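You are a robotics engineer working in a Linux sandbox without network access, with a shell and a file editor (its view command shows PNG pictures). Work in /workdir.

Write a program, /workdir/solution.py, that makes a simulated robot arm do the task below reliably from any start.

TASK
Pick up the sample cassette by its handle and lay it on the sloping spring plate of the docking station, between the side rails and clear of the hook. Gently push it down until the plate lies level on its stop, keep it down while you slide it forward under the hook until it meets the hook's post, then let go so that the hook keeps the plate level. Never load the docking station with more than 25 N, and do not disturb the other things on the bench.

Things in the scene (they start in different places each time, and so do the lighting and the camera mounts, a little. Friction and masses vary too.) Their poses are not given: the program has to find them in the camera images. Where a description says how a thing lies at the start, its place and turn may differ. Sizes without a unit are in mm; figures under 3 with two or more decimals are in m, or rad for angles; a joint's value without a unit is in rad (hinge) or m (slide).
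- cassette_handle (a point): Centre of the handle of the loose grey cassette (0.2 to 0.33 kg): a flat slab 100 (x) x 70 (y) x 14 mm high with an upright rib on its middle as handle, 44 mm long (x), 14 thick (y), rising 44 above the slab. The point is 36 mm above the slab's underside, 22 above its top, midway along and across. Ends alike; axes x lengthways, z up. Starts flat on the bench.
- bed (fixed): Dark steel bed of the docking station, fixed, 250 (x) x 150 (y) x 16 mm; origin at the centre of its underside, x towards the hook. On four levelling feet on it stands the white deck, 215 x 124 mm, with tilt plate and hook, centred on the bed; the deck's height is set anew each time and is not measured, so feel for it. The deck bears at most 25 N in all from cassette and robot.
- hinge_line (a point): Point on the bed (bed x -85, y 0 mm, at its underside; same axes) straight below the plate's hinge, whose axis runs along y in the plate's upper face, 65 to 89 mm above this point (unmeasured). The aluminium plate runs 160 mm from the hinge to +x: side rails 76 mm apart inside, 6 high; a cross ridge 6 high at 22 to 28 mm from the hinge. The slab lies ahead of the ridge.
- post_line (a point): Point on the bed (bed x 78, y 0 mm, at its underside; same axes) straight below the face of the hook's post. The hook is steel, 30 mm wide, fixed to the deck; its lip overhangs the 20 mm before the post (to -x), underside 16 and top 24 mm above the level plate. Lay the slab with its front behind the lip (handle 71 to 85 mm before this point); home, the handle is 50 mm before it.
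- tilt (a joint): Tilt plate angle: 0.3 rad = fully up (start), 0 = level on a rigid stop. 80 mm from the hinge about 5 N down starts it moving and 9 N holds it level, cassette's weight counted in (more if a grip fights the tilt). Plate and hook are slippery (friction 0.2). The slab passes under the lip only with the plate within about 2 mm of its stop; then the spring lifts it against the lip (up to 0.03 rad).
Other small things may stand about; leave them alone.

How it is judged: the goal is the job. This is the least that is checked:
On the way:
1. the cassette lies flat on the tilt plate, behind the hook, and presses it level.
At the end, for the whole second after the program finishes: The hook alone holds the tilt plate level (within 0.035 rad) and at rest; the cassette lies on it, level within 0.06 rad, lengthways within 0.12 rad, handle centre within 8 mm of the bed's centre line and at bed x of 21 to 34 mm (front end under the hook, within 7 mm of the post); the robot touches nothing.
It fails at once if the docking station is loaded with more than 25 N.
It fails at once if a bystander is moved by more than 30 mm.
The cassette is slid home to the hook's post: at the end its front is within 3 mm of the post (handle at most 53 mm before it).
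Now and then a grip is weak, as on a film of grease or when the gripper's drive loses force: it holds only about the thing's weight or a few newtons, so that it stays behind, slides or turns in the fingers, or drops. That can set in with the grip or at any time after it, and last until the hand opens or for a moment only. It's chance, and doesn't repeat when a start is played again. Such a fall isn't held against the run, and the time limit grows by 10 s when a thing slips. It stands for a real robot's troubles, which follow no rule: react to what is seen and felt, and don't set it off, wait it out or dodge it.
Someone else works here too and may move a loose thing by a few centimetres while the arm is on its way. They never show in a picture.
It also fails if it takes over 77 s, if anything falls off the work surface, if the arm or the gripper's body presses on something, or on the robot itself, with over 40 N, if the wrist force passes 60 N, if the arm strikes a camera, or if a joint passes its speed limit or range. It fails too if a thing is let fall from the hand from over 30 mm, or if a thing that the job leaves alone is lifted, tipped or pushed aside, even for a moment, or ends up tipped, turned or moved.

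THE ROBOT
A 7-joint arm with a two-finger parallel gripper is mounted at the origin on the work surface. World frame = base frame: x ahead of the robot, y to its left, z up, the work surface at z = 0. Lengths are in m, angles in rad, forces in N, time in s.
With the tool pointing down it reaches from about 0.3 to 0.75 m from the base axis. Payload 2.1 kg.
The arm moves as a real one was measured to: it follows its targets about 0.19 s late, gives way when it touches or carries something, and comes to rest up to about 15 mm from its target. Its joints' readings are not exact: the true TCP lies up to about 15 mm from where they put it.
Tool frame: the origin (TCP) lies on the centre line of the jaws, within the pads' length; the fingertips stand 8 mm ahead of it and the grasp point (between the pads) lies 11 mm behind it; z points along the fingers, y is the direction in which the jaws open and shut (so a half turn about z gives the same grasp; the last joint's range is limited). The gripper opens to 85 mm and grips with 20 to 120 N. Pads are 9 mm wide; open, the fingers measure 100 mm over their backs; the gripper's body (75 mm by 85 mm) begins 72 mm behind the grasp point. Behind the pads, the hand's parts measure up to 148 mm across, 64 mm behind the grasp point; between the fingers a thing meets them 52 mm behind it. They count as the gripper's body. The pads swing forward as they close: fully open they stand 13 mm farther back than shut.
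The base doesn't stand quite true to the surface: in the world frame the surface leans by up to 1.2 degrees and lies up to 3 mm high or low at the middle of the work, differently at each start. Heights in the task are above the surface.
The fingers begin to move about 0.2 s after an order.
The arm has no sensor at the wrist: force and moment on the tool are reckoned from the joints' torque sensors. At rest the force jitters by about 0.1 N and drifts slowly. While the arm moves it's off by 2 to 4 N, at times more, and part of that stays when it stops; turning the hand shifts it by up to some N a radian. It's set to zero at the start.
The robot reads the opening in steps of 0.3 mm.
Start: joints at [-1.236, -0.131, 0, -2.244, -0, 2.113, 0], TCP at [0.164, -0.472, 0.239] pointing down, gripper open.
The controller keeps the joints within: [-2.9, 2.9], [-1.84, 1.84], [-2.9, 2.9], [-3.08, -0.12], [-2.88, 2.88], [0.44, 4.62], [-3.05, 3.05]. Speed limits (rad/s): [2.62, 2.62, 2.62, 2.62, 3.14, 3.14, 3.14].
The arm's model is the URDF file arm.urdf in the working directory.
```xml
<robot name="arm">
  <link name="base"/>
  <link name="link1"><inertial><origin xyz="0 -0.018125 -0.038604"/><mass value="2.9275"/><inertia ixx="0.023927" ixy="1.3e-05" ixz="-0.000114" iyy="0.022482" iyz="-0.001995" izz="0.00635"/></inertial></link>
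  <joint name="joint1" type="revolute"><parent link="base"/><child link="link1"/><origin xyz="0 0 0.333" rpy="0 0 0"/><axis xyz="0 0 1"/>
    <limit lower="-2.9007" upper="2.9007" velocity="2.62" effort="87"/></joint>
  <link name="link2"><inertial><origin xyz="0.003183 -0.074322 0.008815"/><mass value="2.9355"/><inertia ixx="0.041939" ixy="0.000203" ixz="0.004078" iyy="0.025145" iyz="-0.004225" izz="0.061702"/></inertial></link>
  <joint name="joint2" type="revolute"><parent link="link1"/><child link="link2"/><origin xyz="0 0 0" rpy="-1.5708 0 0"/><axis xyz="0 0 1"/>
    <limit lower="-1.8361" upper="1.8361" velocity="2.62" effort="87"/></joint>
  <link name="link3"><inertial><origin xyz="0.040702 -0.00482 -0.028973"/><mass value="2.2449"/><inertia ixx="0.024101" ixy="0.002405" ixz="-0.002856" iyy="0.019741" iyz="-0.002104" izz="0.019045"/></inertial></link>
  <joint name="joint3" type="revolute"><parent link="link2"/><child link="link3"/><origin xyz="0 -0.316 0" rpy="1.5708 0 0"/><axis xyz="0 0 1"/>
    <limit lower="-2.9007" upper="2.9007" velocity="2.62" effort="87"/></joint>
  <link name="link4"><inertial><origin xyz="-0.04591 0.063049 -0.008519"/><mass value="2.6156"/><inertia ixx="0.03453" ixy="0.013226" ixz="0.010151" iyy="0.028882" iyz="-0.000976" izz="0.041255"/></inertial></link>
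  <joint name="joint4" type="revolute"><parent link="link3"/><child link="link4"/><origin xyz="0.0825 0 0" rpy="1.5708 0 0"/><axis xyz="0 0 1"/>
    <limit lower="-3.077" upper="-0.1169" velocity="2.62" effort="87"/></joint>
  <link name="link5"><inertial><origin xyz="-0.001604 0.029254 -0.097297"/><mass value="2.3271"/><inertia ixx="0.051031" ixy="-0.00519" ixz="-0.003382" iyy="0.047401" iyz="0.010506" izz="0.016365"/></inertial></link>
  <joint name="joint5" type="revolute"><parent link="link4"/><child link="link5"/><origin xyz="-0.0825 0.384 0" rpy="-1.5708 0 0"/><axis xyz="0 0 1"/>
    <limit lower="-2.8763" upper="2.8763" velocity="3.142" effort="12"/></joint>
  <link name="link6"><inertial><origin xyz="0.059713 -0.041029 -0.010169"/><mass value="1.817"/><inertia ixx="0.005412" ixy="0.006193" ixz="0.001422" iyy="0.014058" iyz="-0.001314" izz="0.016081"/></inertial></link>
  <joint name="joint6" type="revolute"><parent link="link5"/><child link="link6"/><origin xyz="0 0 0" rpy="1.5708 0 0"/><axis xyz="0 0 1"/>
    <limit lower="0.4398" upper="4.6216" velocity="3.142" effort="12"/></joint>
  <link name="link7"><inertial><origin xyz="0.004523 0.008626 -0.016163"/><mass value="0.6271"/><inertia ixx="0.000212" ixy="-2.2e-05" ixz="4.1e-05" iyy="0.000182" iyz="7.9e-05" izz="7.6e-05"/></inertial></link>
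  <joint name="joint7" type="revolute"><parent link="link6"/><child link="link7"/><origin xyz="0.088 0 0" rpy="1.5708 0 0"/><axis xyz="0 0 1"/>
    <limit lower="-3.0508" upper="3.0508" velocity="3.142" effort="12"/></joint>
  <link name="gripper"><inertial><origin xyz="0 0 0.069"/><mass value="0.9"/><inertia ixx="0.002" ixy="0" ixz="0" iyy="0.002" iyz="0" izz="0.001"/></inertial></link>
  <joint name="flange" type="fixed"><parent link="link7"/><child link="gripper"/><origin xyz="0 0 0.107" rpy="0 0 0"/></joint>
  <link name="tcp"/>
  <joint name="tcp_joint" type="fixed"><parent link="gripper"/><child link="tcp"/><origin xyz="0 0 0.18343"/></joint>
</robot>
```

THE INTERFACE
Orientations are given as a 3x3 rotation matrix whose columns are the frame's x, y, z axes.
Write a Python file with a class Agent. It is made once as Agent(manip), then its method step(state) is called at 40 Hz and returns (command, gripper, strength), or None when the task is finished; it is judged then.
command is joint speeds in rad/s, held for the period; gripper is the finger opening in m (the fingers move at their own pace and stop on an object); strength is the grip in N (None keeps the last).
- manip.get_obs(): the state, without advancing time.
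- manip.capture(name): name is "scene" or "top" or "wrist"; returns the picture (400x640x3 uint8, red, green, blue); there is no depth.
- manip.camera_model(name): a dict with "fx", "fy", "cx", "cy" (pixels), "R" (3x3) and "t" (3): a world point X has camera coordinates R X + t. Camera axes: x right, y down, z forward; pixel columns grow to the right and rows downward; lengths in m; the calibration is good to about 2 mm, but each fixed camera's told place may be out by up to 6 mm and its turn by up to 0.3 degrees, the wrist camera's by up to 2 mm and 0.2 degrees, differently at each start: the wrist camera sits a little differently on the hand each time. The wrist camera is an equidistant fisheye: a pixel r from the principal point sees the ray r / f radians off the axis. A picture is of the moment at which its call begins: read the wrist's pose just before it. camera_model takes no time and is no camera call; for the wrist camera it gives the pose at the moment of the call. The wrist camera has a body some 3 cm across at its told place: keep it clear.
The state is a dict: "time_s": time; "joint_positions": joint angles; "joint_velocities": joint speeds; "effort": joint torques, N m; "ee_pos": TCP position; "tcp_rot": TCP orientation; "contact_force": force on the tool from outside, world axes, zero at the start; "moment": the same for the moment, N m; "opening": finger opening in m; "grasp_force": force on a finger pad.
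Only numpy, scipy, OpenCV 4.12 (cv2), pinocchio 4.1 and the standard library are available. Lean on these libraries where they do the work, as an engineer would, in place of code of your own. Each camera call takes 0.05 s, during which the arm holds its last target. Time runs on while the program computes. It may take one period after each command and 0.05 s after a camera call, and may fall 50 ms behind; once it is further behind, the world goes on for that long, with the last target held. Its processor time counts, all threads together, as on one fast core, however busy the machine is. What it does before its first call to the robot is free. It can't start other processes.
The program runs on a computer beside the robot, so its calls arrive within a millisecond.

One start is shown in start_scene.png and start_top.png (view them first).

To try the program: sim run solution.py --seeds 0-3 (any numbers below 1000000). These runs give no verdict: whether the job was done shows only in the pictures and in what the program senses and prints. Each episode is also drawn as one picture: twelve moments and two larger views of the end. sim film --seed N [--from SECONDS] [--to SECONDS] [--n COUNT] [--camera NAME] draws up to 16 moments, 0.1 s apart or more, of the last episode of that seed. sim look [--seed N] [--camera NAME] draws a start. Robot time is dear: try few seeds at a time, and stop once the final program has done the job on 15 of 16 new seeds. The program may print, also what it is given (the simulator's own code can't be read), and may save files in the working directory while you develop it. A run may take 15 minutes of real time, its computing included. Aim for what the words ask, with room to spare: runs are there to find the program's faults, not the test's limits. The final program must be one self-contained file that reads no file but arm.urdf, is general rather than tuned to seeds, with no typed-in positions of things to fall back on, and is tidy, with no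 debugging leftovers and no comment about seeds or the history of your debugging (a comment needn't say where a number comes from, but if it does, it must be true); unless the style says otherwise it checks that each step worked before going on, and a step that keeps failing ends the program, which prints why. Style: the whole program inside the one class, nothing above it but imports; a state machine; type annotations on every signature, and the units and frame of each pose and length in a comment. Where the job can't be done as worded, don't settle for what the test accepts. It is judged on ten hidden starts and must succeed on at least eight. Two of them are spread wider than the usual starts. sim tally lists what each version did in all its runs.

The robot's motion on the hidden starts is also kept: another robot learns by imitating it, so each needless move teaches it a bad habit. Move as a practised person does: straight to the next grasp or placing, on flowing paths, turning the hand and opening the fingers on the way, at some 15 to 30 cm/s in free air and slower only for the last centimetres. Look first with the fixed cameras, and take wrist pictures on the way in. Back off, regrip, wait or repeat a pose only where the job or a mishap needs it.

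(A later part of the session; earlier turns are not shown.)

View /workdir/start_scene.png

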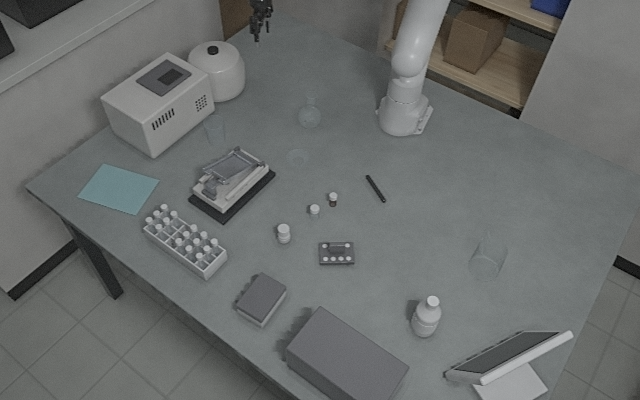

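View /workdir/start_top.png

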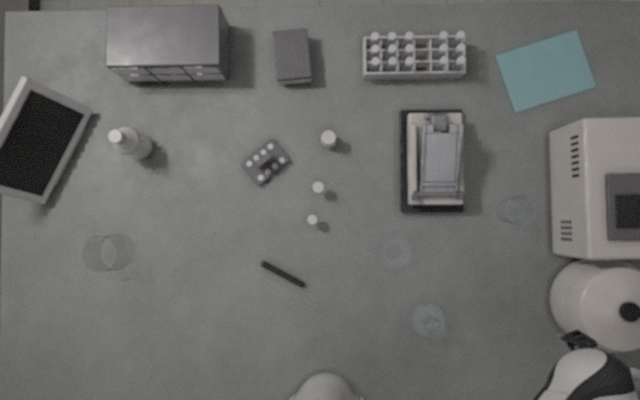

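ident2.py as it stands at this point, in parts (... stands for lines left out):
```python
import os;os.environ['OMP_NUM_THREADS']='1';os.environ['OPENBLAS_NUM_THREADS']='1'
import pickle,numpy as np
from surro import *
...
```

```bash
cd /workdir; cat > solution.py <<'E'
from collections import Counter
from collections.abc import Callable, Generator
from itertools import product
from pathlib import Path
from types import SimpleNamespace
from typing import Any

import cv2
import numpy as np
import pinocchio as pin
from scipy.optimize import least_squares
from scipy.spatial import KDTree
from scipy.spatial.distance import cdist


class Agent:
    """Docks the sample cassette: a state machine, one generator method per state.

    survey -> approach -> grasp -> carry -> lay -> press -> slide -> release -> withdraw -> done
    After a mishap: search, set_down, let_up, regrip; or failed, with the reason printed.

    Units are m, rad, s and N; a pose is a pin.SE3 and a_in_b is frame a expressed in frame b.
      world     the robot's base frame, as the joint readings tell it; the default for poses
      tool      origin at the TCP, z along the fingers, y across the jaws, camera on the -x side
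      bed       origin at the centre of the bed's underside, x towards the hook, z up
      plate     origin on the hinge, x along the plate's upper face, z out of that face
      cassette  origin at the centre of the slab's underside, x lengthways, z up

    The states steer a lead pose, which may turn sharp corners; _drive smooths it and makes
    the soft arm follow. The wrist camera keeps the poses of dock and cassette up to date, so
    that errors of the joint readings and of the camera's mount cancel between the two.
    """

    PERIOD = 0.025  # s
    CAPTURE_TIME = 0.05  # s
    MAX_VISITS = 5  # entries into any one state

    # The arm's response, fitted to its logged motion: springs and dampers at the joints
    # (N m/rad, N m s/rad) and at the flange (N/m, N s/m, then as for the joints).
    JOINT_SPRING = np.array([40.0, 30.0, 50.0, 25.0, 35.0, 25.0, 10.0])
    JOINT_DAMPER = np.array([6.3, 7.7, 7.7, 6.0, 4.1, 2.1, 1.3])
    FLANGE_SPRING = np.repeat([410.0, 15.4], 3)
    FLANGE_DAMPER = np.repeat([41.0, 2.2], 3)
    JOINT_FRICTION = np.array([0.87, 1.1, 0.76, 0.73, 0.88, 0.84, 0.34])  # N m
    ROTOR_INERTIA = 0.14  # kg m^2
    TARGET_DELAY = 3.4  # periods from a command to its effect
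    SMOOTHING = 16  # periods over which the lead pose is averaged
    MAX_JOINT_SPEED = 1.9  # rad/s

    FAST, CAREFUL, FEELING = 0.27, 0.07, 0.025  # m/s
    ACCELERATION = 0.7  # m/s^2
    TURN_RATE = 1.3  # rad/s
    CLEAR_HEIGHT = 0.19  # m, world z of the TCP that passes over everything on the bench

    # Cassette frame, m. The white discs on the slab were measured in wrist pictures.
    SLAB = np.array([[-0.050, -0.035, 0.0], [0.050, 0.035, 0.014]])
    RIB = np.array([[-0.022, -0.007, 0.014], [0.022, 0.007, 0.058]])
    DISC_PITCH, DISC_RADIUS = 0.023, 0.007
    DISCS = np.array(list(product([-0.0345, -0.0115, 0.0115, 0.0345], [-0.023, 0.023], [0.0145])))
    GRIP = pin.SE3(np.diag([1.0, -1.0, -1.0]), np.array([0.0, 0.0, 0.0255]))  # tool in cassette
    WEIGHT = 2.6  # N, nominal
    OPEN = 0.044  # m between the pads
    STRENGTH, FULL_STRENGTH = 70.0, 120.0  # N

    HINGE_X = -0.085  # m, bed frame
    HINGE_HEIGHT, HINGE_SPREAD = 0.077, 0.012  # m, bed frame: middle and half of its range
    TILT_UP = 0.3  # rad
    NOSE_DOWN = 0.008  # rad beyond level, so that the slab's front edge is sure to be down
    LAY_X, LIP_X, HOME_X = 0.085, 0.093, 0.113  # m, cassette's origin in the plate frame
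    TOUCH_LOAD, LEVEL_LOAD, HOLD_LOAD, MAX_LOAD = 3.5, 9.5, 14.0, 20.0  # N on the dock

    # What the cameras see, as boxes: low corner, high corner (m), shade (0 black, 1 white,
    # NaN unknown). Sizes that the task does not give were measured in wrist pictures.
    BENCH_SHADE = 0.5
    BED_BOX = ((-0.125, -0.075, 0.0), (0.125, 0.075, 0.016), 0.1)  # bed frame
    DECK_BOXES = (  # bed frame, but z from the hinge
        ((-0.1075, -0.062, -0.045), (0.1075, 0.062, -0.015), 0.9),  # deck
        ((-0.078, 0.048, -0.015), (0.077, 0.060, -0.003), 0.9),  # kerbs
        ((-0.078, -0.060, -0.015), (0.077, -0.048, -0.003), 0.9),
        ((-0.097, 0.048, -0.015), (-0.078, 0.057, 0.005), 0.45),  # hinge blocks
        ((-0.097, -0.057, -0.015), (-0.078, -0.048, 0.005), 0.45),
        ((0.058, -0.025, -0.015), (0.100, 0.025, 0.024), np.nan),  # hook
    )
    PLATE_BOX = ((-0.005, -0.045, -0.008), (0.162, 0.045, 0.008), np.nan)  # plate frame

    def __init__(self, manip: Any) -> None:
        cv2.setNumThreads(1)
        self.manip = manip
        self.arm = pin.buildModelFromUrdf(str(Path("arm.urdf")))
        self.arm_data = self.arm.createData()
        self.tcp_frame = self.arm.getFrameId("tcp")
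        self.flange_frame = self.arm.getFrameId("gripper")
        self.window = np.hanning(self.SMOOTHING + 2)[1:-1]
        self.window /= self.window.sum()
        self.disc_edges = self._disc_edges()

        self.states: dict[str, Callable[[], Generator[None, None, str]]] = {
            "survey": self._survey, "approach": self._approach, "grasp": self._grasp,
            "carry": self._carry, "lay": self._lay, "press": self._press, "slide": self._slide,
            "release": self._release, "withdraw": self._withdraw, "search": self._search,
            "set_down": self._set_down, "let_up": self._let_up, "regrip": self._regrip,
        }
        self.state = "survey"
        self.activity = self._survey()
        self.visits: Counter[str] = Counter()
        self.trouble = "none"

        self.dock = pin.SE3.Identity()  # bed in world
        self.hinge_height = self.HINGE_HEIGHT  # m, bed frame
        self.dock_cov = np.eye(7)  # of a twist in the bed frame and the hinge's height
        self.dock_seen = -np.inf  # s
        self.tilt = self.TILT_UP  # rad, the plate's angle
        self.cassette = pin.SE3.Identity()  # cassette in world, where it last lay
        self.held = self.GRIP.inverse()  # cassette in tool, now
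        self.gripped = self.GRIP.inverse()  # cassette in tool, as it was gripped
        self.misses = 0  # pictures in a row without the cassette where it was expected

        obs = manip.get_obs()
        self.now = self.lead_time = obs["time_s"]  # s
        self.forces = np.zeros((12, 3))  # N, world axes, the latest readings
        self.tare = np.zeros(3)  # N, world axes, reading with the cassette hanging free
        self._sense(obs)
        self.next_picture = self.now  # s
        self.picture_due = False

        self.lead = self.hand.copy()  # tool in world
        self.lead_speed = 0.0  # m/s
        self.push = np.zeros(3)  # N, world axes, that the hand is to exert
        self.load_trim = 0.0  # N
        self.yielding = np.zeros((0, 3))  # world directions left to the contact
        self.target = self.joints.copy()  # rad, the controller's joint target
        self.trail = np.tile(np.r_[self.joints, self.push], (self.SMOOTHING + 5, 1))
        self.torque_trim = np.zeros(7)  # N m
        self.opening, self.strength = self.OPEN, self.STRENGTH

    def step(self, state: dict[str, Any]) -> tuple[np.ndarray, float, float] | None:
        """Run the current state for one period, passing on to the next when it returns."""
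        self._sense(state)
        self.forces = np.vstack([self.forces[1:], state["contact_force"]])
        while self.state in self.states:
            try:
                next(self.activity)
                return self._drive(), self.opening, self.strength
            except StopIteration as finished:
                self._enter(finished.value)
        if self.state == "done":
            print(f"{self.now:.1f} s: done, the cassette is home and the hook holds the plate")
        else:
            print(f"{self.now:.1f} s: giving up: {self.trouble}")
        return None

    def _enter(self, name: str) -> None:
        self.visits[name] += 1
        if self.visits[name] > self.MAX_VISITS:
            self.trouble = f"'{name}' was tried {self.MAX_VISITS} times; last, {self.trouble}"
            name = "failed"
        self.state = name
        if name in self.states:
            self.activity = self.states[name]()

    def _mishap(self, trouble: str, next_state: str) -> str:
        self.trouble = trouble
        if next_state != "failed":
            print(f"{self.now:.1f} s: {trouble} -> {next_state}")
        return next_state

    # ---------------------------------------------------------------- states

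    def _survey(self) -> Generator[None, None, str]:
        """Find dock and cassette with the fixed cameras."""
        top, scene = self._shoot("top"), self._shoot("scene")
        if not self._find_dock(top, scene):
            yield
            return self._mishap("the docking station is not to be seen", "survey")
        if not (self._find_cassette(top) or self._find_cassette(scene)):
            yield
            return self._mishap("the cassette is not to be seen", "survey")
        return "approach"

    def _approach(self) -> Generator[None, None, str]:
        """Swing over and down to the handle, following the cassette in wrist pictures."""
        self.opening, self.strength = self.OPEN, self.STRENGTH
        self._choose_end()
        goal = self.cassette * self.GRIP
        away = (self.lead.translation - goal.translation) * [1, 1, 0]
        distance = np.linalg.norm(away)
        up = self.cassette.rotation[:, 2]
        offsets = [0.075 * up, np.zeros(3)]  # m, world axes, from the goal
        if distance > 0.12:
            height = max(self.CLEAR_HEIGHT - goal.translation[2], 0.09)
            offsets = [0.09 * away / distance + [0, 0, height], *offsets]
        else:
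            above = (self.lead.translation - goal.translation) @ up
            offsets[0] = np.clip(above, 0.05, 0.075) * up
            if above < 0.05:
                offsets.insert(0, self.lead.translation - goal.translation + (0.05 - above) * up)
        seen = -np.inf  # s
        self.misses = 0
        deadline = self.now + 12.0
        while self.now < deadline:
            gap = (self.cassette * self.GRIP).actInv(self.hand)  # tool in its goal
            distance = np.linalg.norm(gap.translation)
            if distance < 0.3 and (shot := self._watch(0.25)):
                before = self.cassette
                if self._track_cassette(shot) or self._find_cassette(shot):
                    seen, self.misses = self.now, 0
                else:
                    self.misses += 1
                shift, turn = self._difference(before, self.cassette)
                if len(offsets) == 1 and (shift > 0.012 or turn > 0.25):
                    return self._mishap("the cassette was moved", "approach")
            if distance < 0.12 and self.misses >= 3:
                return self._mishap("the cassette is not where it was", "search")
            if len(offsets) > 1 or self.now - seen < 0.8:
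                self._travel(self.cassette * self.GRIP, offsets, 0.02, self.CAREFUL)
            if distance < 0.004 and np.linalg.norm(pin.log3(gap.rotation)) < 0.03:
                return "grasp"
            if distance < 0.07 and abs(self.forces[-1, 2] - self.forces[0, 2]) > 10.0:
                self._halt()
                return self._mishap("the fingers met something", "search")
            yield
        return self._mishap("the hand did not reach the handle", "search")

    def _grasp(self) -> Generator[None, None, str]:
        """Close on the rib, check the grip and see how the cassette sits in it."""
        self.opening, self.strength = 0.0, self.STRENGTH
        deadline = self.now + 1.5
        while self.now < deadline and self.obs["grasp_force"] < 0.6 * self.STRENGTH:
            self._travel(self.cassette * self.GRIP, [np.zeros(3)], 0.0, self.CAREFUL)
            yield
        if not 0.010 < self.obs["opening"] < 0.018:
            return self._mishap("the fingers missed the handle", "search")
        if self.now >= deadline:
            return self._mishap("the grip has no force", "regrip")
        if not self._track_cassette(self._shoot("wrist")):
            return self._mishap("the cassette is not to be seen in the hand", "search")
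        self.held = self.gripped = self.hand.actInv(self.cassette)
        self.misses = 0
        self.lead = self.hand.copy()
        if self._seated(self.cassette):
            self.tare = self.forces[-4:].mean(axis=0) - [0, 0, self.WEIGHT]
            return "press"
        return "carry"

    def _carry(self) -> Generator[None, None, str]:
        """Lift, pass over the bench and sink to just above the sloping plate, parallel to it."""
        self.push = np.array([0.0, 0.0, self.WEIGHT])
        self.yielding = np.zeros((0, 3))
        self.tilt = self.TILT_UP
        normal = self._plate().rotation[:, 2]
        start = self.lead.translation - self._tool_on_plate(self.LAY_X).translation
        lift = max(0.095 - self.cassette.translation[2], 0.03)  # m, clears the vials
        offsets = [start + [0, 0, lift], 0.055 * normal, 0.016 * normal]  # m, world axes
        side = start * [1, 1, 0]
        if np.linalg.norm(side) > 0.15:
            offsets.insert(1, 0.07 * side / np.linalg.norm(side) + [0, 0, 0.07])
        legs = len(offsets)
        deadline = self.now + 12.0
        while self.now < deadline:
            if shot := self._watch(0.25):
                self._track_both(shot)
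            if self._lost():
                return self._mishap("the cassette slipped out of the hand", "search")
            if self._slipped():
                self.strength = self.FULL_STRENGTH
                moved = self.hand.translation - self.cassette.act(self.GRIP.translation)
                if np.linalg.norm(moved[:2]) < 0.05 and not self._over_dock():
                    return self._mishap("the cassette slides in the grip", "set_down")
            goal = self._tool_on_plate(self.LAY_X)
            self._travel(goal, offsets, 0.01, self.CAREFUL, turn=len(offsets) < legs)
            on_plate = self._plate().actInv(self.hand * self.held)
            x, y, z = on_plate.translation
            lined_up = (abs(x - self.LAY_X) < 0.004 and abs(y) < 0.0015
                        and np.linalg.norm(pin.log3(on_plate.rotation)) < 0.025)
            if z < 0.03 and lined_up and self.now - self.dock_seen < 0.6:
                return "lay"
            yield
        return self._mishap("the cassette could not be lined up with the plate", "failed")

    def _lay(self) -> Generator[None, None, str]:
        """Sink along the plate's normal until the plate is felt."""
        height = self._plate().actInv(self.lead * self.held).translation[2]  # m, plate frame
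        while height > -0.02:
            if shot := self._watch(0.25):
                self._track_both(shot)
            if self._lost():
                return self._mishap("the cassette slipped out of the hand", "search")
            gap = self._plate().actInv(self.hand * self.held).translation[2]
            if gap > 0.009:
                self.tare = self.forces[-8:].mean(axis=0)
            elif self._load() > self.TOUCH_LOAD:
                if not self._seated(self.hand * self.held):
                    return self._mishap("the cassette is not between the rails", "carry")
                if self._slipped():
                    return self._mishap("the cassette has shifted in the grip", "regrip")
                return "press"
            height -= self.FEELING * self._elapsed()
            self.lead = self._tool_on_plate(self.LAY_X, height)
            yield
        return self._mishap("the plate was not felt", "carry")

    def _press(self) -> Generator[None, None, str]:
        """Turn with the plate about its hinge, bearing on it, until it is on its stop."""
        start_tilt = self.tilt = self._tilt_under(self.hand * self.held)
        start_x = self._plate().actInv(self.hand * self.held).translation[0]
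        end_x = self.LAY_X if start_x < self.LIP_X else start_x
        duration = 0.3 + 5.0 * start_tilt  # s
        began = self.now
        while self.now - began < duration + 3.0:
            if shot := self._watch(0.3):
                self._track_both(shot)
            if self._lost():
                return self._mishap("the cassette slipped out of the hand", "search")
            time = self.now - began
            tilt = np.interp(time, [0, duration], [start_tilt, -self.NOSE_DOWN])
            x = np.interp(time, [0, duration], [start_x, end_x])
            load = np.interp(time, [0, duration, duration + 0.3],
                             [5.5, self.LEVEL_LOAD, self.HOLD_LOAD])
            self._bear(tilt, x, load)
            if self._load() > self.MAX_LOAD:
                return self._mishap("the plate resists", "let_up")
            at_rest = np.linalg.norm(self.velocity) < 0.006
            if (time > duration + 0.5 and at_rest and self._load() > self.LEVEL_LOAD + 1.5
                    and self._tilt_under(self.hand * self.held) < 0.04):
                return "slide"
            yield
        return self._mishap("the plate did not come down to its stop", "let_up")

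    def _slide(self) -> Generator[None, None, str]:
        """Keep the plate down and slide forward until the post is felt."""
        x = self._slid(self.lead)
        ahead = self.dock.rotation[:, 0]
        resting = self.forces[-4:].mean(axis=0) @ ahead  # N
        while True:
            if shot := self._watch(0.3):
                self._track_both(shot)
            if self._lost():
                return self._mishap("the cassette slipped out of the hand", "search")
            if self._load() > self.MAX_LOAD:
                return self._mishap("the load on the dock is too high", "let_up")
            resistance = resting - self.forces[-3:].mean(axis=0) @ ahead
            stalled = x - self._slid(self.hand) > 0.016 and self.velocity @ ahead < 0.003
            slipping = abs(self.held.translation[0] - self.gripped.translation[0]) > 0.007
            if resistance > 8.0 or stalled or slipping or x > self.HOME_X + 0.025:
                break
            x += self.FEELING * self._elapsed()
            self._bear(-self.NOSE_DOWN, x, self.HOLD_LOAD, sliding=True)
            yield
        self._track_both(self._shoot("wrist"))
        reached = self._slid(self.hand)
        if reached > self.HOME_X - 0.002:
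            return "release"
        trouble = f"the cassette stopped {1000 * (self.HOME_X - reached):.0f} mm short of the post"
        return self._mishap(trouble, "release" if reached > self.LIP_X + 0.004 else "let_up")

    def _release(self) -> Generator[None, None, str]:
        """Ease off, so that the hook takes over, and open the fingers."""
        self._halt()
        self.push = np.zeros(3)
        yield from self._wait(0.25)
        self.opening = self.OPEN
        deadline = self.now + 1.5
        while self.obs["opening"] < 0.025:
            if self.now > deadline:
                return self._mishap("the fingers do not open", "release")
            yield
        self.cassette = self.hand * self.held
        self.yielding = np.zeros((0, 3))
        return "withdraw"

    def _withdraw(self) -> Generator[None, None, str]:
        """Rise clear of the handle and check in a picture that the job is done."""
        goal, offsets = self.lead.copy(), [0.075 * self.dock.rotation[:, 2]]
        deadline = self.now + 3.0
        while self.now < deadline and goal.actInv(self.hand).translation[2] > -0.072:
            self._travel(goal, offsets, 0.0, self.CAREFUL)
            yield
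        shot = self._shoot("wrist")
        if not (self._track_cassette(shot) or self._find_cassette(shot)):
            return self._mishap("the cassette is not to be seen on the dock", "search")
        self._track_dock(shot, self.cassette)
        self.tilt = self._tilt_under(self.cassette)
        short = self.HOME_X - self._plate().actInv(self.cassette).translation[0]
        if self._seated(self.cassette) and self.tilt < 0.06 and short < 0.0025:
            return "done"
        trouble = f"the cassette lies {1000 * short:.0f} mm short, at a slope of {self.tilt:.2f}"
        return self._mishap(trouble, "approach")

    def _search(self) -> Generator[None, None, str]:
        """Stop, open the hand and find the cassette anew, rising for a better view if need be."""
        self._halt()
        self.push, self.yielding = np.zeros(3), np.zeros((0, 3))
        self.opening = self.OPEN
        yield from self._wait(0.6)
        for rise in (0.0, 0.07, 0.07):  # m, world z
            goal, offsets = self.lead.copy(), [np.array([0.0, 0.0, rise])]
            while not self._travel(goal, offsets, 0.0, self.CAREFUL):
                yield
            for camera in ("wrist", "top", "scene"):
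                if self._find_cassette(self._shoot(camera)):
                    return "approach"
                yield
        return self._mishap("the cassette is not to be seen lying handle up", "failed")

    def _set_down(self) -> Generator[None, None, str]:
        """Put a sliding cassette back where it lay, before it falls."""
        self._halt()
        offsets = [np.array([0.0, 0.0, -0.002])]  # m, world axes
        deadline = self.now + 3.0
        while self.now < deadline:
            if shot := self._watch(0.2):
                self._track_both(shot)
            if self._lost():
                return self._mishap("the cassette slipped out of the hand", "search")
            if self.cassette.actInv(self.hand * self.held).translation[2] < 0.002:
                break
            self._travel(self.cassette * self.held.inverse(), offsets, 0.01, self.CAREFUL)
            yield
        return "regrip"

    def _let_up(self) -> Generator[None, None, str]:
        """Draw back from the lip and let the plate rise under the hand."""
        start_tilt = self._tilt_under(self.hand * self.held)
        start_x = self._slid(self.hand)
        began = self.now
        while (time := self.now - began) < 2.8:
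            x = np.interp(time, [0, 0.6], [start_x, self.LAY_X])
            tilt = np.interp(time, [0.8, 2.3], [start_tilt, self.TILT_UP])
            self._bear(tilt, x, np.interp(time, [0.6, 0.9, 2.3], [self.LEVEL_LOAD + 1, 7.0, 3.0]))
            yield
        return "regrip"

    def _regrip(self) -> Generator[None, None, str]:
        """Let go of the cassette where it rests and shift the open fingers to a fresh grip."""
        self._halt()
        self.push, self.yielding = np.zeros(3), np.zeros((0, 3))
        if self.opening == 0.0:
            self.cassette = self.hand * self.held
        self.opening = self.OPEN
        yield from self._wait(0.7)
        if not self._track_cassette(self._shoot("wrist")):
            return self._mishap("the cassette is not where it was let go", "search")
        goal, offsets = self.cassette * self.GRIP, [np.zeros(3)]
        shift, turn = self._difference(self.hand, goal)
        if shift > 0.04 or turn > 0.5:
            return "approach"
        deadline = self.now + 3.0
        while self.now < deadline and (shift > 0.003 or turn > 0.03):
            self._travel(goal, offsets, 0.04, self.CAREFUL)
            yield
            shift, turn = self._difference(self.hand, goal)
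        return "grasp"

    # ---------------------------------------------------------------- geometry and checks

    @staticmethod
    def _pose(position: Any, pitch: float = 0.0, yaw: float = 0.0) -> pin.SE3:
        """A pose at position (m) with its x axis raised by pitch and turned by yaw (rad)."""
        return pin.SE3(pin.rpy.rpyToMatrix(0.0, -pitch, yaw), np.array(position, float))

    @staticmethod
    def _difference(first: pin.SE3, second: pin.SE3) -> tuple[float, float]:
        """Distance (m) and angle (rad) between two poses."""
        step = first.actInv(second)
        return np.linalg.norm(step.translation), np.linalg.norm(pin.log3(step.rotation))

    def _plate(self, tilt: float | None = None) -> pin.SE3:
        """Plate in world at a tilt (rad), by default its present one."""
        hinge = [self.HINGE_X, 0.0, self.hinge_height]
        return self.dock * self._pose(hinge, self.tilt if tilt is None else tilt)

    def _tool_on_plate(self, x: float, z: float = 0.0, tilt: float | None = None) -> pin.SE3:
        """Tool in world that holds the cassette at x, z (m) in the plate frame."""
        return self._plate(tilt) * self._pose([x, 0.0, z]) * self.held.inverse()

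    def _tilt_under(self, cassette: pin.SE3) -> float:
        """The plate's angle (rad) that a cassette (in world) lying on it implies."""
        x, _, z = self._plate(0.0).actInv(cassette).translation
        return float(np.clip(np.arctan2(z, x), 0.0, self.TILT_UP))

    def _slid(self, tool: pin.SE3) -> float:
        """Distance (m) of the held cassette from the hinge, with the tool (in world) there."""
        return float(np.hypot(*self._plate(0.0).actInv(tool * self.held).translation[::2]))

    def _seated(self, cassette: pin.SE3) -> bool:
        """Whether a cassette (in world) lies on the plate between ridge, rails and post."""
        on_plate = self._plate(self._tilt_under(cassette)).actInv(cassette)
        x, y, z = on_plate.translation
        return (0.075 < x < self.HOME_X + 0.004 and abs(y) < 0.0045 and abs(z) < 0.0045
                and np.linalg.norm(pin.log3(on_plate.rotation)) < 0.09)

    def _over_dock(self) -> bool:
        return np.all(np.abs(self.dock.actInv(self.hand.translation)[:2]) < [0.15, 0.1])

    def _lost(self) -> bool:
        return self.obs["opening"] < 0.008 or self.misses >= 3

    def _slipped(self) -> bool:
        shift, turn = self._difference(self.gripped, self.held)
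        return shift > 0.005 or turn > 0.1

    def _load(self) -> float:
        """Force (N) with which the cassette bears on the plate, along the plate's normal."""
        return (self.forces[-3:].mean(axis=0) - self.tare) @ self._plate().rotation[:, 2]

    def _choose_end(self) -> None:
        """The ends are alike: call that one the front which turns the last joint least."""
        def wrist_angle(pose: pin.SE3) -> float:
            x, y, _ = pose.translation
            return -np.angle(complex(*pose.rotation[:2, 0]) / complex(x, y))

        def turning(pose: pin.SE3) -> float:
            angle = wrist_angle(pose)
            total = abs(angle - self.joints[6]) + 1.5 * abs(angle - wrist_angle(self.dock))
            return total if abs(angle) < 2.5 else np.inf

        self.cassette = min(self.cassette, self.cassette * self._pose([0, 0, 0], yaw=np.pi),
                            key=turning)

    # ---------------------------------------------------------------- motion

    def _sense(self, obs: dict[str, Any]) -> None:
        self.obs, self.now = obs, obs["time_s"]
        self.joints = np.array(obs["joint_positions"])  # rad
        self.hand = pin.SE3(np.array(obs["tcp_rot"]), np.array(obs["ee_pos"]))  # tool in world
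        jacobian = self._jacobian(self.joints, self.tcp_frame)
        self.velocity = jacobian[:3] @ obs["joint_velocities"]  # m/s, TCP in world axes

    def _jacobian(self, joints: np.ndarray, frame: int) -> np.ndarray:
        return pin.computeFrameJacobian(self.arm, self.arm_data, joints, frame,
                                        pin.LOCAL_WORLD_ALIGNED)

    def _elapsed(self) -> float:
        """Time (s) by which the lead pose is to move on; a long stall is not made up for."""
        return float(np.clip(self.now - self.lead_time, self.PERIOD, 3 * self.PERIOD))

    def _wait(self, duration: float) -> Generator[None, None, None]:
        end = self.now + duration
        while self.now < end:
            yield

    def _halt(self) -> None:
        """Bring the lead pose back to where the hand comes to rest."""
        self.lead = pin.SE3(self.hand.rotation, self.hand.translation + 0.15 * self.velocity)
        self.lead_speed = 0.0

    def _travel(self, goal: pin.SE3, offsets: list[np.ndarray], slow_zone: float,
                slow_speed: float, turn: bool = True) -> bool:
        """Move the lead pose one step along a route and say whether it has reached its end.

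        The route runs through offsets (m, world axes) from goal (tool in world); those passed
        are removed. The hand has the goal's orientation before the last leg, and covers the
        last slow_zone (m) at slow_speed (m/s).
        """
        points = np.array([self.lead.translation, *(goal.translation + o for o in offsets)])
        legs = np.linalg.norm(np.diff(points, axis=0), axis=1)
        spin = pin.log3(self.lead.rotation.T @ goal.rotation) * turn
        angle = max(np.linalg.norm(spin), 1e-9)
        turning_room = max(legs[:-1].sum() - 0.03, legs[0] / 2) if len(legs) > 1 else legs[0] / 2
        braking = np.sqrt(slow_speed**2 + 2 * self.ACCELERATION * max(legs.sum() - slow_zone, 0))
        elapsed = self._elapsed()
        self.lead_speed = min(self.FAST, braking, self.lead_speed + self.ACCELERATION * elapsed,
                              max(self.TURN_RATE * turning_room / angle, self.FEELING))
        stride = self.lead_speed * elapsed
        share = min(stride / max(turning_room, stride), self.TURN_RATE * elapsed / angle)
        marks = np.r_[0.0, np.cumsum(legs)]
        position = np.array([np.interp(stride, marks, axis) for axis in points.T])
        self.lead = pin.SE3(self.lead.rotation @ pin.exp3(share * spin), position)
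        del offsets[:np.count_nonzero(marks[1:-1] <= stride)]
        return stride >= marks[-1]

    def _bear(self, tilt: float, x: float, load: float, sliding: bool = False) -> None:
        """Lead the cassette to x (m, plate frame) at a tilt (rad), bearing with load (N)."""
        self.tilt = self._tilt_under(self.hand * self.held)
        self.lead = self._tool_on_plate(x, tilt=tilt)
        along, _, normal = self._plate(tilt).rotation.T
        self.yielding = np.array([normal, along] if sliding else [normal])
        if load >= self.HOLD_LOAD:
            change = 1.2 * (load - self._load()) * self._elapsed()
            self.load_trim = float(np.clip(self.load_trim + change, -4.0, 4.0))
        else:
            self.load_trim = 0.0
        friction = 0.2 * load * along if sliding else 0.0
        self.push = [0.0, 0.0, self.WEIGHT] - (load + self.load_trim) * normal + friction

    def _inverse_kinematics(self, tool: pin.SE3, joints: np.ndarray) -> np.ndarray:
        """Joints near the given ones for the tool in world, the elbow kept upright."""
        for _ in range(3):
            jacobian = np.vstack([self._jacobian(joints, self.tcp_frame), np.eye(7)[2]])
            pin.framesForwardKinematics(self.arm, self.arm_data, joints)
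            pose = self.arm_data.oMf[self.tcp_frame]
            error = np.r_[tool.translation - pose.translation,
                          pin.log3(tool.rotation @ pose.rotation.T), -joints[2]]
            change = np.linalg.solve(jacobian.T @ jacobian + 1e-4 * np.eye(7), jacobian.T @ error)
            joints = np.clip(joints + change, self.arm.lowerPositionLimit + 0.1,
                             self.arm.upperPositionLimit - 0.1)
        return joints

    def _drive(self) -> np.ndarray:
        """Joint speeds that stretch the arm's springs just enough to follow the smoothed lead."""
        elapsed, self.lead_time = self._elapsed(), self.now
        newest = np.r_[self._inverse_kinematics(self.lead, self.trail[-1, :7]), self.push]
        rows = np.linspace(self.trail[-1], newest, round(elapsed / self.PERIOD) + 1)[1:]
        self.trail = np.vstack([self.trail[len(rows):], rows])
        recent = np.lib.stride_tricks.sliding_window_view(self.trail, self.SMOOTHING, 0)
        smooth = (recent @ self.window)[::-1]  # newest first, a period apart
        joints, push = smooth[0, :7], smooth[0, 7:]
        speeds = (joints - smooth[1, :7]) / self.PERIOD
        accelerations = np.diff(smooth[:3, :7], 2, axis=0)[0] / self.PERIOD**2

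        flange = self._jacobian(self.joints, self.flange_frame)
        tcp = self._jacobian(self.joints, self.tcp_frame)
        spring = np.diag(self.JOINT_SPRING) + flange.T * self.FLANGE_SPRING @ flange
        damper = np.diag(self.JOINT_DAMPER) + flange.T * self.FLANGE_DAMPER @ flange
        mass = pin.crba(self.arm, self.arm_data, self.joints) + self.ROTOR_INERTIA * np.eye(7)

        whole, part = divmod(self.TARGET_DELAY, 1)
        error = [1 - part, part] @ smooth[int(whole):int(whole) + 2, :7] - self.joints
        given = self.yielding.T @ self.yielding @ tcp[:3] @ error  # m, world axes
        error -= np.linalg.pinv(tcp)[:, :3] @ given
        if not len(self.yielding):
            self.torque_trim = np.clip(self.torque_trim + 1.5 * elapsed * spring @ error,
                                       -self.JOINT_FRICTION, self.JOINT_FRICTION)
        friction = 0.9 * self.JOINT_FRICTION * np.tanh((speeds + 4.0 * error) / 0.02)
        torque = (damper @ speeds + mass @ accelerations + friction + self.torque_trim
                  + tcp[:3].T @ push)
        # The target stands still during a picture, so it is sent half that time ahead.
        ahead = self.picture_due * self.CAPTURE_TIME / 2 * speeds
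        wanted = joints + ahead + 0.3 * error + np.linalg.solve(spring, torque)
        command = (wanted - self.target) / self.PERIOD
        command /= max(1.0, np.abs(command).max() / self.MAX_JOINT_SPEED)
        self.target += command * self.PERIOD
        return command

    # ---------------------------------------------------------------- pictures

    def _shoot(self, camera: str) -> SimpleNamespace:
        """A grey picture with its camera's model (world in camera) and the tool in world."""
        model, hand = self.manip.camera_model(camera), self.hand
        grey = cv2.cvtColor(self.manip.capture(camera), cv2.COLOR_RGB2GRAY).astype(np.float32)
        self._sense(self.manip.get_obs())
        self.picture_due = False
        return SimpleNamespace(
            grey=cv2.GaussianBlur(grey, (0, 0), 0.7), hand=hand, wrist=camera == "wrist",
            view=pin.SE3(np.array(model["R"]), np.array(model["t"])),
            focal=np.array([model["fx"], model["fy"]]), centre=np.array([model["cx"], model["cy"]]))

    def _watch(self, interval: float) -> SimpleNamespace | None:
        """A wrist picture every interval (s), announced to _drive a period beforehand."""
        if self.picture_due:
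            self.next_picture = self.now + interval - self.PERIOD
            return self._shoot("wrist")
        self.picture_due = self.now >= self.next_picture
        return None

    @staticmethod
    def _apply(pose: pin.SE3, points: np.ndarray) -> np.ndarray:
        return points @ pose.rotation.T + pose.translation

    def _project(self, shot: SimpleNamespace, pose: pin.SE3, points: np.ndarray) -> np.ndarray:
        """Pixels of points (m) given in a frame whose pose in world is pose."""
        rays = self._apply(shot.view * pose, points)
        if shot.wrist:
            off_axis = np.hypot(rays[..., 0], rays[..., 1]) + 1e-9
            scale = np.arctan2(off_axis, rays[..., 2]) / off_axis
        else:
            scale = 1.0 / rays[..., 2]
        return shot.centre + shot.focal * rays[..., :2] * scale[..., None]

    @staticmethod
    def _sample(shot: SimpleNamespace, pixels: np.ndarray) -> np.ndarray:
        return cv2.remap(shot.grey, pixels.astype(np.float32), None, cv2.INTER_LINEAR,
                         borderMode=cv2.BORDER_REPLICATE)

    def _plan_view(self, shot: SimpleNamespace, height: float,
                   cell: float) -> tuple[np.ndarray, np.ndarray]:
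        """Log brightness of the bench ahead, seen as a plane at a height (m, world z), on a grid
        of cell (m) with world x down the rows and y along them; and the grid's world origin."""
        low, high = np.array([0.15, -0.65]), np.array([0.9, 0.65])
        if shot.wrist:
            low, high = shot.hand.translation[:2] - 0.25, shot.hand.translation[:2] + 0.25
        coarse = 4
        axes = [np.arange(a, b, coarse * cell) + (coarse - 1) / 2 * cell for a, b in zip(low, high)]
        grid = np.stack(np.meshgrid(*axes, [height], indexing="ij"), axis=-1)[:, :, 0]
        pixels = self._project(shot, pin.SE3.Identity(), grid).astype(np.float32)
        pixels = cv2.resize(pixels, None, fx=coarse, fy=coarse, interpolation=cv2.INTER_LINEAR)
        return np.log(self._sample(shot, pixels) + 10.0), low

    # ---------------------------------------------------------------- models and fitting

    def _hand_boxes(self, shot: SimpleNamespace) -> list[tuple]:
        """What of the hand hides things from the wrist camera: (pose in world, low, high, shade)."""
        if not shot.wrist:
            return []
        inner = self.obs["opening"] / 2 - 0.001  # m, tool frame
        outer = inner + 0.014
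        return [(shot.hand, (-0.008, inner, -0.04), (0.008, outer, 0.009), np.nan),
                (shot.hand, (-0.008, -outer, -0.04), (0.008, -inner, 0.009), np.nan),
                (shot.hand, (-0.016, -0.08, -0.12), (0.04, 0.08, -0.04), np.nan)]

    def _shades(self, shot: SimpleNamespace, boxes: list[tuple], points: np.ndarray) -> np.ndarray:
        """Shade of the first box that the camera sees towards each point (m, world)."""
        eye = shot.view.inverse().translation
        rays = points - eye
        nearest = np.full(points.shape[:-1], np.inf)
        shades = np.full(points.shape[:-1], self.BENCH_SHADE)
        for pose, low, high, shade in boxes:
            slopes = np.moveaxis(rays @ pose.rotation, -1, 0) + 1e-12
            origin = pose.actInv(eye)
            near, far = ((np.array(c) - origin)[:, None, None] / slopes for c in (low, high))
            entry = np.minimum(near, far).max(axis=0)
            hit = (entry < np.maximum(near, far).min(axis=0)) & (entry < nearest) & (entry > 0)
            nearest[hit], shades[hit] = entry[hit], shade
        return shades

    def _disc_edges(self) -> tuple[np.ndarray, np.ndarray]:
        """Points (m, cassette frame) around the white discs, and their tangents."""
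        angles = np.linspace(0, 2 * np.pi, 16, endpoint=False)
        radial = np.c_[np.cos(angles), np.sin(angles), np.zeros_like(angles)]
        points = (self.DISCS[:, None] + self.DISC_RADIUS * radial).reshape(-1, 3)
        return points, np.tile(np.cross([0, 0, 1], radial), (len(self.DISCS), 1))

    def _cassette_edges(self, shot: SimpleNamespace, pose: pin.SE3) -> SimpleNamespace:
        """The discs' rims that show with the cassette at pose (in world)."""
        points, tangents = self.disc_edges
        boxes = [(pose, *self.SLAB, 0.3), (pose, *self.RIB, np.nan), *self._hand_boxes(shot)]
        inward = np.cross([0, 0, 1], tangents)
        probes = points + np.array([-0.0015, 0.0015])[:, None, None] * inward
        shows = np.all(self._shades(shot, boxes, self._apply(pose, probes)) == 0.3, axis=0)
        return SimpleNamespace(points=points[shows], tangents=tangents[shows],
                               brighter=inward[shows], rises=np.zeros(shows.sum()))

    def _dock_edges(self, shot: SimpleNamespace, pose: pin.SE3, hinge_height: float,
                    cassette: pin.SE3 | None) -> SimpleNamespace:
        """The dock's outlines that show between a light and a dark shade, in the bed frame."""
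        rise = np.array([0.0, 0.0, hinge_height])
        parts = [self.BED_BOX] + [(rise + a, rise + b, shade) for a, b, shade in self.DECK_BOXES]
        points, tangents, rises = [], [], []
        for index, (low, high, shade) in enumerate(parts):
            for axis, side, level in product((0, 1), (low, high), (low, high)):
                if np.isfinite(shade):
                    spacing = min(0.009, (high[axis] - low[axis]) / 4)
                    stops = np.arange(low[axis] + 0.7 * spacing, high[axis] - 0.6 * spacing, spacing)
                    line = np.tile([side[0], side[1], level[2]], (len(stops), 1))
                    line[:, axis] = stops
                    points.append(line)
                    tangents.append(np.tile(np.eye(3)[axis], (len(stops), 1)))
                    rises.append(np.full(len(stops), float(index > 0)))
        points, tangents, rises = map(np.concatenate, (points, tangents, rises))

        plate = pose * self._pose([self.HINGE_X, 0.0, hinge_height], self.tilt)
        boxes = [(pose, *part) for part in parts] + [(plate, *self.PLATE_BOX)]
        boxes += self._hand_boxes(shot)
        if cassette is not None:
            boxes += [(cassette, *(self.SLAB + [[-0.002], [0.002]]), np.nan)]
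        rays = points - pose.actInv(shot.view.inverse().translation)
        across = np.cross(rays, tangents)
        across /= np.linalg.norm(across, axis=1, keepdims=True)
        pixel = np.linalg.norm(rays, axis=1, keepdims=True) / shot.focal[0]  # m
        probes = points + np.array([-2.0, -0.02, 0.02, 2.0])[:, None, None] * pixel * across
        far_left, left, right, far_right = self._shades(shot, boxes, self._apply(pose, probes))
        shows = (np.abs(right - left) > 0.3) & (left == far_left) & (right == far_right)
        brighter = across * np.sign(right - left)[:, None]
        return SimpleNamespace(points=points[shows], tangents=tangents[shows],
                               brighter=brighter[shows], rises=rises[shows])

    def _edge_pixels(self, shot: SimpleNamespace, pose: pin.SE3,
                     edges: SimpleNamespace) -> tuple[np.ndarray, np.ndarray]:
        """Pixels of the edge points and unit normals there towards the brighter side."""
        steps = np.array([0.0 * edges.tangents, edges.tangents, edges.brighter])
        pixels, along, bright = self._project(shot, pose, edges.points + 1e-4 * steps)
        normals = (along - pixels)[:, ::-1] * [1, -1]
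        normals *= np.sign(np.sum(normals * (bright - pixels), axis=1, keepdims=True))
        return pixels, normals / (np.linalg.norm(normals, axis=1, keepdims=True) + 1e-12)

    def _best_shift(self, shot: SimpleNamespace, pixels: np.ndarray, normals: np.ndarray,
                    reach: int) -> np.ndarray:
        """The shift (pixels) within reach that lays most edges on steps in brightness."""
        shifts = np.array(list(product(range(-reach, reach + 1, 2), repeat=2)), np.float32)
        stride = 1 + len(pixels) // 150
        light, dark = (self._sample(shot, shifts[:, None] + (pixels + side * normals)[::stride])
                       for side in (2.0, -2.0))
        return shifts[np.clip((light - dark) / (light + dark + 20), 0, 0.2).sum(axis=1).argmax()]

    def _fit(self, shot: SimpleNamespace, pose: pin.SE3, cov: np.ndarray, edges: SimpleNamespace,
             reach: int, noise: float) -> SimpleNamespace | None:
        """Fit edges to a picture, starting from pose (in world) and searching reach pixels.

        The unknowns, with prior covariance cov, are a twist in the thing's own frame and a rise
        (m) of its raised parts. An edge point counts as good to noise pixels.
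        """
        pixels, normals = self._edge_pixels(shot, pose, edges)
        inside = np.all((pixels > 4) & (pixels < np.array(shot.grey.shape[::-1]) - 5), axis=1)
        if inside.sum() < 24:
            return None
        points, rises = edges.points[inside], edges.rises[inside, None] * [0, 0, 1]
        pixels, normals = pixels[inside], normals[inside]
        pixels = pixels + self._best_shift(shot, pixels, normals, reach)
        prior = np.linalg.cholesky(np.linalg.inv(cov)).T

        def predict(unknowns: np.ndarray) -> np.ndarray:
            return self._project(shot, pose * pin.exp6(unknowns[:6]), points + unknowns[6] * rises)

        unknowns = np.zeros(7)
        for span in (6, 4, 3):  # pixels
            offsets = np.arange(-span - 1.0, span + 2.0)
            profiles = self._sample(shot, pixels[:, None] + offsets[:, None] * normals[:, None])
            slopes = np.gradient(profiles, axis=1) / (profiles.mean(axis=1, keepdims=True) + 10)
            peak = 1 + np.argmax((slopes / (1 + (offsets / span)**2))[:, 1:-1], axis=1)
            left, middle, right = (slopes[np.arange(len(peak)), peak + k] for k in (-1, 0, 1))
            found = (middle > 0.03) & (middle >= left) & (middle >= right)
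            where = offsets[peak] + 0.5 * (right - left) / np.maximum(2 * middle - left - right, 1e-6)
            base = predict(unknowns)
            misfit = (np.sum((base - pixels) * normals, axis=1) - where)[found]
            jacobian = np.stack([np.sum((predict(unknowns + 1e-5 * e) - base) * normals, axis=1)
                                 for e in np.eye(7)], axis=1)[found] / 1e-5
            system = np.vstack([jacobian, noise * prior])
            start = np.r_[misfit, noise * prior @ unknowns]
            fit = least_squares(lambda x: start + system @ x, np.zeros(7), lambda x: system.copy(),
                                loss="soft_l1", f_scale=0.4, x_scale="jac", max_nfev=15)
            unknowns = unknowns + fit.x
            pixels = predict(unknowns)
        good = np.abs(fit.fun[:len(misfit)]) < 1.0
        information = jacobian[good].T @ jacobian[good] / noise**2 + prior.T @ prior
        return SimpleNamespace(pose=pose * pin.exp6(unknowns[:6]), rise=unknowns[6],
                               cov=np.linalg.inv(information), count=good.sum(),
                               share=good.sum() / len(points))

    @staticmethod
    def _spread(shift: float, lean: float, turn: float, rise: float = 1e-6) -> np.ndarray:
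        """Covariance for _fit from deviations of place (m), lean and turn (rad) and rise (m)."""
        return np.diag(np.array([shift, shift, shift, lean, lean, turn, rise])**2)

    # ---------------------------------------------------------------- finding and tracking

    def _find_dock(self, top: SimpleNamespace, scene: SimpleNamespace) -> bool:
        """Match a light deck in a dark rim from above, then fit it either way round."""
        cell = 0.006  # m
        plan, origin = self._plan_view(top, 0.04, cell)
        radius = 24  # cells
        offsets = (np.mgrid[-radius:radius + 1, -radius:radius + 1] * cell).transpose(1, 2, 0)
        best = (-np.inf, None)
        for yaw in np.arange(0, np.pi, np.pi / 24):
            local = np.abs(offsets @ pin.rpy.rpyToMatrix(0, 0, yaw)[:2, :2])
            on_bed = np.all(local < self.BED_BOX[1][:2], axis=-1)
            on_deck = np.all(local < self.DECK_BOXES[0][1][:2], axis=-1)
            template = (on_deck * 2.5 - on_bed * 2.0).astype(np.float32)
            scores = cv2.matchTemplate(plan, template, cv2.TM_CCOEFF_NORMED)
            _, score, _, (column, row) = cv2.minMaxLoc(scores)
            if score > best[0]:
                place = origin + (np.array([row, column]) + radius) * cell
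                best = (score, self._pose([*place, 0.0], yaw=yaw))
        options = []
        for flip in (0.0, np.pi):
            pose, height = best[1] * self._pose([0, 0, 0], yaw=flip), self.HINGE_HEIGHT
            above = self._fit(top, pose, self._spread(0.01, 0.01, 0.1, self.HINGE_SPREAD),
                              self._dock_edges(top, pose, height, None), 4, 2.0)
            if above is None:
                continue
            edges = self._dock_edges(scene, above.pose, height, None)
            aslant = self._fit(scene, above.pose, self._spread(0.01, 0.01, 0.02, self.HINGE_SPREAD),
                               edges, 6, 2.0)
            if aslant is not None:
                options.append((above.share + aslant.share, above.pose, height + aslant.rise))
        self.options = options
        share, pose, height = max(options, key=lambda option: option[0], default=(0.0, None, 0.0))
        if share < 0.9:
            return False
        yaw = pin.rpy.matrixToRpy(pose.rotation)[2]
        eye = top.view.inverse().translation
        place = eye + (pose.translation - eye) * eye[2] / (eye[2] - pose.translation[2])
        self.dock, self.hinge_height = self._pose(place, yaw=yaw), height
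        self.dock_cov = self._spread(0.015, 0.02, 0.03, 0.005)
        return True

    def _track_dock(self, shot: SimpleNamespace, cassette: pin.SE3) -> None:
        """Update the dock from a wrist picture in which the cassette (in world) hides part."""
        if np.linalg.norm(self.dock.actInv(shot.hand.translation)[:2]) > 0.2:
            return
        cov = self.dock_cov + self._spread(0.0015, 0.002, 0.002)
        for reach in (6,) if self.now - self.dock_seen < 1.5 else (22, 2):
            edges = self._dock_edges(shot, self.dock, self.hinge_height, cassette)
            fit = self._fit(shot, self.dock, cov, edges, reach, 1.5)
            if fit is None or fit.share < 0.55:
                return
            self.dock, self.hinge_height = fit.pose, self.hinge_height + fit.rise
        self.dock_cov, self.dock_seen = fit.cov, self.now

    def _fit_cassette(self, shot: SimpleNamespace, pose: pin.SE3,
                      cov: np.ndarray, reach: int) -> SimpleNamespace | None:
        fit = self._fit(shot, pose, cov, self._cassette_edges(shot, pose), reach, 0.4)
        return fit if fit is not None and fit.share > 0.7 else None

    def _track_cassette(self, shot: SimpleNamespace) -> bool:
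        """Update the lying cassette from a wrist picture, if it is near where it was."""
        fit = self._fit_cassette(shot, self.cassette, self._spread(0.01, 0.02, 0.05), 10)
        if fit is not None:
            self.cassette = fit.pose
        return fit is not None

    def _track_both(self, shot: SimpleNamespace) -> None:
        """Update the cassette in the hand, and the dock, from a wrist picture."""
        pose = shot.hand * self.held
        fit = self._fit_cassette(shot, pose, self._spread(0.005, 0.05, 0.02), 14)
        self.misses = 0 if fit else self.misses + 1
        if fit is not None:
            self.held = shot.hand.actInv(fit.pose)
        self._track_dock(shot, shot.hand * self.held)

    def _find_cassette(self, shot: SimpleNamespace) -> bool:
        """Search a picture for the two rows of discs, on the bench or up on the dock."""
        cell = 0.002  # m
        ring = np.zeros((13, 13), np.uint8)
        cv2.circle(ring, (6, 6), 6, 1)
        eye = shot.view.inverse().translation
        for height in (0.0, 0.05, 0.1) if shot.wrist else (0.0,):  # m, world z
            plan, origin = self._plan_view(shot, height + self.DISCS[0, 2], cell)
            plan = cv2.GaussianBlur(plan, (0, 0), 1.0)
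            contrast = cv2.GaussianBlur(np.maximum(plan - cv2.dilate(plan, ring), 0), (0, 0), 1.5)
            peaks = (contrast > 0.04) & (contrast == cv2.dilate(contrast, np.ones((7, 7))))
            spots = origin + np.argwhere(peaks) * cell  # m, world
            if len(spots) < 5:
                continue
            for place, yaw, scale in self._disc_patterns(spots):
                middle = np.r_[place, height + self.DISCS[0, 2]]
                if shot.wrist:
                    middle = eye + (middle - eye) / scale
                pose = self._pose(middle - [0, 0, self.DISCS[0, 2]], yaw=yaw)
                if pose.rotation[:, 0] @ self.cassette.rotation[:, 0] < 0:
                    pose = pose * self._pose([0, 0, 0], yaw=np.pi)
                cov = self._spread(0.02, 0.2, 0.1) if shot.wrist else self._spread(0.002, 0.01, 0.1)
                rough = self._fit(shot, pose, cov, self._cassette_edges(shot, pose), 2, 0.4)
                fit = rough and self._fit_cassette(shot, rough.pose, cov, 0)
                if fit and fit.pose.rotation[2, 2] > 0.75:
                    self.cassette = fit.pose
                    return True
        return False

    def _disc_patterns(self, spots: np.ndarray) -> list[tuple[np.ndarray, float, float]]:
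        """The best few placings of the discs on spots (m, world x y): place, yaw and scale."""
        tree, discs = KDTree(spots), self.DISCS[:, :2] @ [1, 1j]
        spacing = cdist(spots, spots) / self.DISC_PITCH
        pairs = spots[np.argwhere(np.abs(spacing - 1) < 0.25)] @ [1, 1j]
        turns = (pairs[:, 1] - pairs[:, 0])[:, None, None] / self.DISC_PITCH
        guesses = (pairs[:, :1, None] + turns * (discs - discs[:6, None])).reshape(-1, len(discs))
        distances, nearest = tree.query(np.stack([guesses.real, guesses.imag], axis=-1))
        matched = distances < 0.007
        patterns = []
        for index in np.argsort(np.minimum(distances, 0.01).sum(axis=1))[:12]:
            if matched[index].sum() >= 5:
                turn, place = np.polyfit(discs[matched[index]],
                                         spots[nearest[index, matched[index]]] @ [1, 1j], 1)
                if all(abs(place - complex(*known[0])) > 0.005 for known in patterns):
                    patterns.append((np.array([place.real, place.imag]), np.angle(turn), abs(turn)))
        return patterns[:2]
E
cat > tv.py <<'E'
import os;os.environ['OPENBLAS_NUM_THREADS']='1'
import pickle,numpy as np,cv2,time,sys,pinocchio as pin
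from solution import Agent
np.set_printoptions(precision=4,suppress=True,linewidth=150)
class Fake:
    def __init__(s,obs): s.obs=obs;s.c={}
    def get_obs(s): return s.obs
    def camera_model(s,n): return s.c[n][0]
    def capture(s,n): return s.c[n][1]
def shot(a,obs,cam,img,name='wrist'):
    a.manip.obs=obs;a.manip.c[name]=(cam,img);a._sense(obs);return a._shoot(name)
def draw(a,sh,img,sets,f=3):
    im=cv2.resize(img[...,::-1],None,fx=f,fy=f,interpolation=cv2.INTER_CUBIC)
    for pose,e,col in sets:
        if len(e.points):
          for p in a._project(sh,pose,e.points): cv2.circle(im,tuple(((p+.5)*f-.5).round().astype(int).tolist()),1,col,-1)
    return im
def rpy(p): return pin.rpy.matrixToRpy(p.rotation)
d0=pickle.load(open('data/start_0.pkl','rb'))
if __name__=='__main__':
  tiles=[]
  for s in range(int(sys.argv[1]),int(sys.argv[2])):
    a=Agent(Fake(d0['obs']))
    if not os.path.exists(f'data/look_{s}_top.png'):
        for c in ['top','scene']: os.system(f"mv $(sim look --seed {s} --camera {c} | awk '{{print $2}}') data/look_{s}_{c}.png")
    I={c:cv2.imread(f'data/look_{s}_{c}.png')[...,::-1].copy() for c in ['top','scene']}
    top,scene=[shot(a,d0['obs'],d0[c][0],I[c],c) for c in ['top','scene']]
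    t=time.time();ok=a._find_dock(top,scene);t1=time.time();ok2=a._find_cassette(top);t2=time.time();c=a.cassette;ok3=a._find_cassette(scene)
    print(s,ok,a.dock.translation,round(rpy(a.dock)[2],2),round(a.hinge_height,4),[(round(float(o[0]),2),round(float(rpy(o[1])[2]),1)) for o in a.options],ok2,c.translation,rpy(c)[2].round(2),ok3,round(t1-t,3),round(t2-t1,3))
E
python3 tv.py 0 24
```

```text
0 True [ 0.4723 -0.246   0.    ] -0.25 0.0677 [(1.62, 2.9), (1.77, -0.2)] True [ 0.5464  0.3221 -0.0087] -1.34 True 0.04 0.017
1 True [0.4496 0.2458 0.    ] 0.24 0.0795 [(1.23, 0.2), (1.21, -2.9)] True [ 0.5738 -0.0996 -0.0504] 0.95 True 0.033 0.013
2 True [ 0.5236 -0.2721  0.    ] -0.23 0.0723 [(1.62, 2.9), (1.76, -0.2)] True [ 0.5648  0.1427 -0.0381] 0.05 True 0.032 0.014
3 False [0. 0. 0.] 0.0 0.077 [(0.84, 0.0), (0.76, -3.1)] True [ 0.641  -0.3392 -0.0179] -1.39 True 0.031 0.012
4 True [ 0.5583 -0.1507  0.    ] -0.24 0.0798 [(1.68, 2.9), (1.77, -0.2)] True [ 0.4852  0.2786 -0.0591] -0.86 False 0.033 0.013
5 True [0.4001 0.2818 0.    ] -0.1 0.0717 [(1.44, 3.0), (1.66, -0.1)] True [ 0.6056 -0.1685 -0.0432] 1.04 True 0.033 0.013
6 True [ 0.5622 -0.2025  0.    ] -0.08 0.0867 [(1.51, 3.1), (1.73, -0.1)] True [ 0.5839  0.2051 -0.0377] -0.18 True 0.033 0.013
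7 True [0.623  0.1554 0.    ] -0.17 0.0743 [(1.02, 3.0), (1.22, -0.2)] True [ 0.4761 -0.1776 -0.037 ] 0.3 True 0.033 0.013
8 True [ 0.557  -0.1313  0.    ] 0.11 0.0795 [(1.6, 0.1), (1.49, -3.0)] True [ 0.5722  0.1343 -0.0332] -0.57 True 0.033 0.012
9 True [0.5536 0.2156 0.    ] 0.16 0.0731 [(1.75, 0.2), (1.49, -3.0)] True [ 0.6007 -0.2152 -0.0578] 0.43 True 0.032 0.013
10 True [ 0.6477 -0.1     0.    ] -0.21 0.0767 [(1.37, 2.9), (1.43, -0.2)] True [ 0.5649  0.1858 -0.0524] -0.45 True 0.031 0.012
11 True [ 0.5283 -0.165   0.    ] -0.24 0.0809 [(1.67, 2.9), (1.78, -0.2)] True [ 0.395   0.1235 -0.0619] -0.46 True 0.03 0.011
12 True [0.5428 0.182  0.    ] -0.18 0.0804 [(1.49, 3.0), (1.75, -0.2)] True [ 0.6089 -0.134  -0.0471] 0.99 True 0.032 0.012
13 True [0.4852 0.1573 0.    ] -0.11 0.0871 [(1.53, 3.0), (1.7, -0.1)] True [ 0.7091 -0.0648 -0.041 ] -1.09 True 0.03 0.012
14 True [0.5615 0.0844 0.    ] 0.15 0.0705 [(1.48, 0.2), (1.21, -3.0)] True [ 0.5594 -0.1659 -0.0344] 1.39 True 0.032 0.012
15 True [ 0.6023 -0.2238  0.    ] -0.25 0.0873 [(1.31, 2.9), (1.47, -0.3)] True [ 0.4529  0.2105 -0.0478] -0.48 True 0.032 0.014
16 True [0.4333 0.1985 0.    ] -0.06 0.0855 [(1.41, -0.1), (1.23, 3.1)] True [ 0.6188 -0.1905 -0.0439] 0.99 True 0.031 0.014
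17 True [ 0.611  -0.1933  0.    ] -0.09 0.0823 [(1.66, 3.0), (1.88, -0.1)] True [ 0.4558  0.1231 -0.0357] 0.8 True 0.031 0.011
18 True [0.5693 0.1329 0.    ] 2.9 0.0895 [(1.22, 2.9), (1.15, -0.2)] True [ 0.5091 -0.2631 -0.0373] 0.21 True 0.032 0.013
19 True [0.4406 0.2618 0.    ] -0.23 0.079 [(1.54, 2.9), (1.89, -0.2)] True [ 0.4604 -0.2586 -0.0423] -1.3 True 0.03 0.012
20 True [0.5104 0.1799 0.    ] 0.01 0.0787 [(1.45, 0.0), (1.25, -3.1)] True [ 0.686  -0.2399 -0.0422] 0.12 True 0.031 0.013
21 True [ 0.5239 -0.14    0.    ] -0.19 0.0818 [(1.51, 2.9), (1.63, -0.2)] True [ 0.5643  0.2191 -0.013 ] -1.57 True 0.032 0.013
22 True [0.5541 0.253  0.    ] 0.07 0.0689 [(1.15, 0.1), (0.95, -3.1)] True [ 0.5947 -0.2259 -0.0158] 1.12 True 0.031 0.012
23 True [ 0.6466 -0.0726  0.    ] -0.23 0.0772 [(1.24, 2.9), (1.53, -0.2)] True [ 0.6393  0.2132 -0.026 ] -0.09 True 0.031 0.014
```

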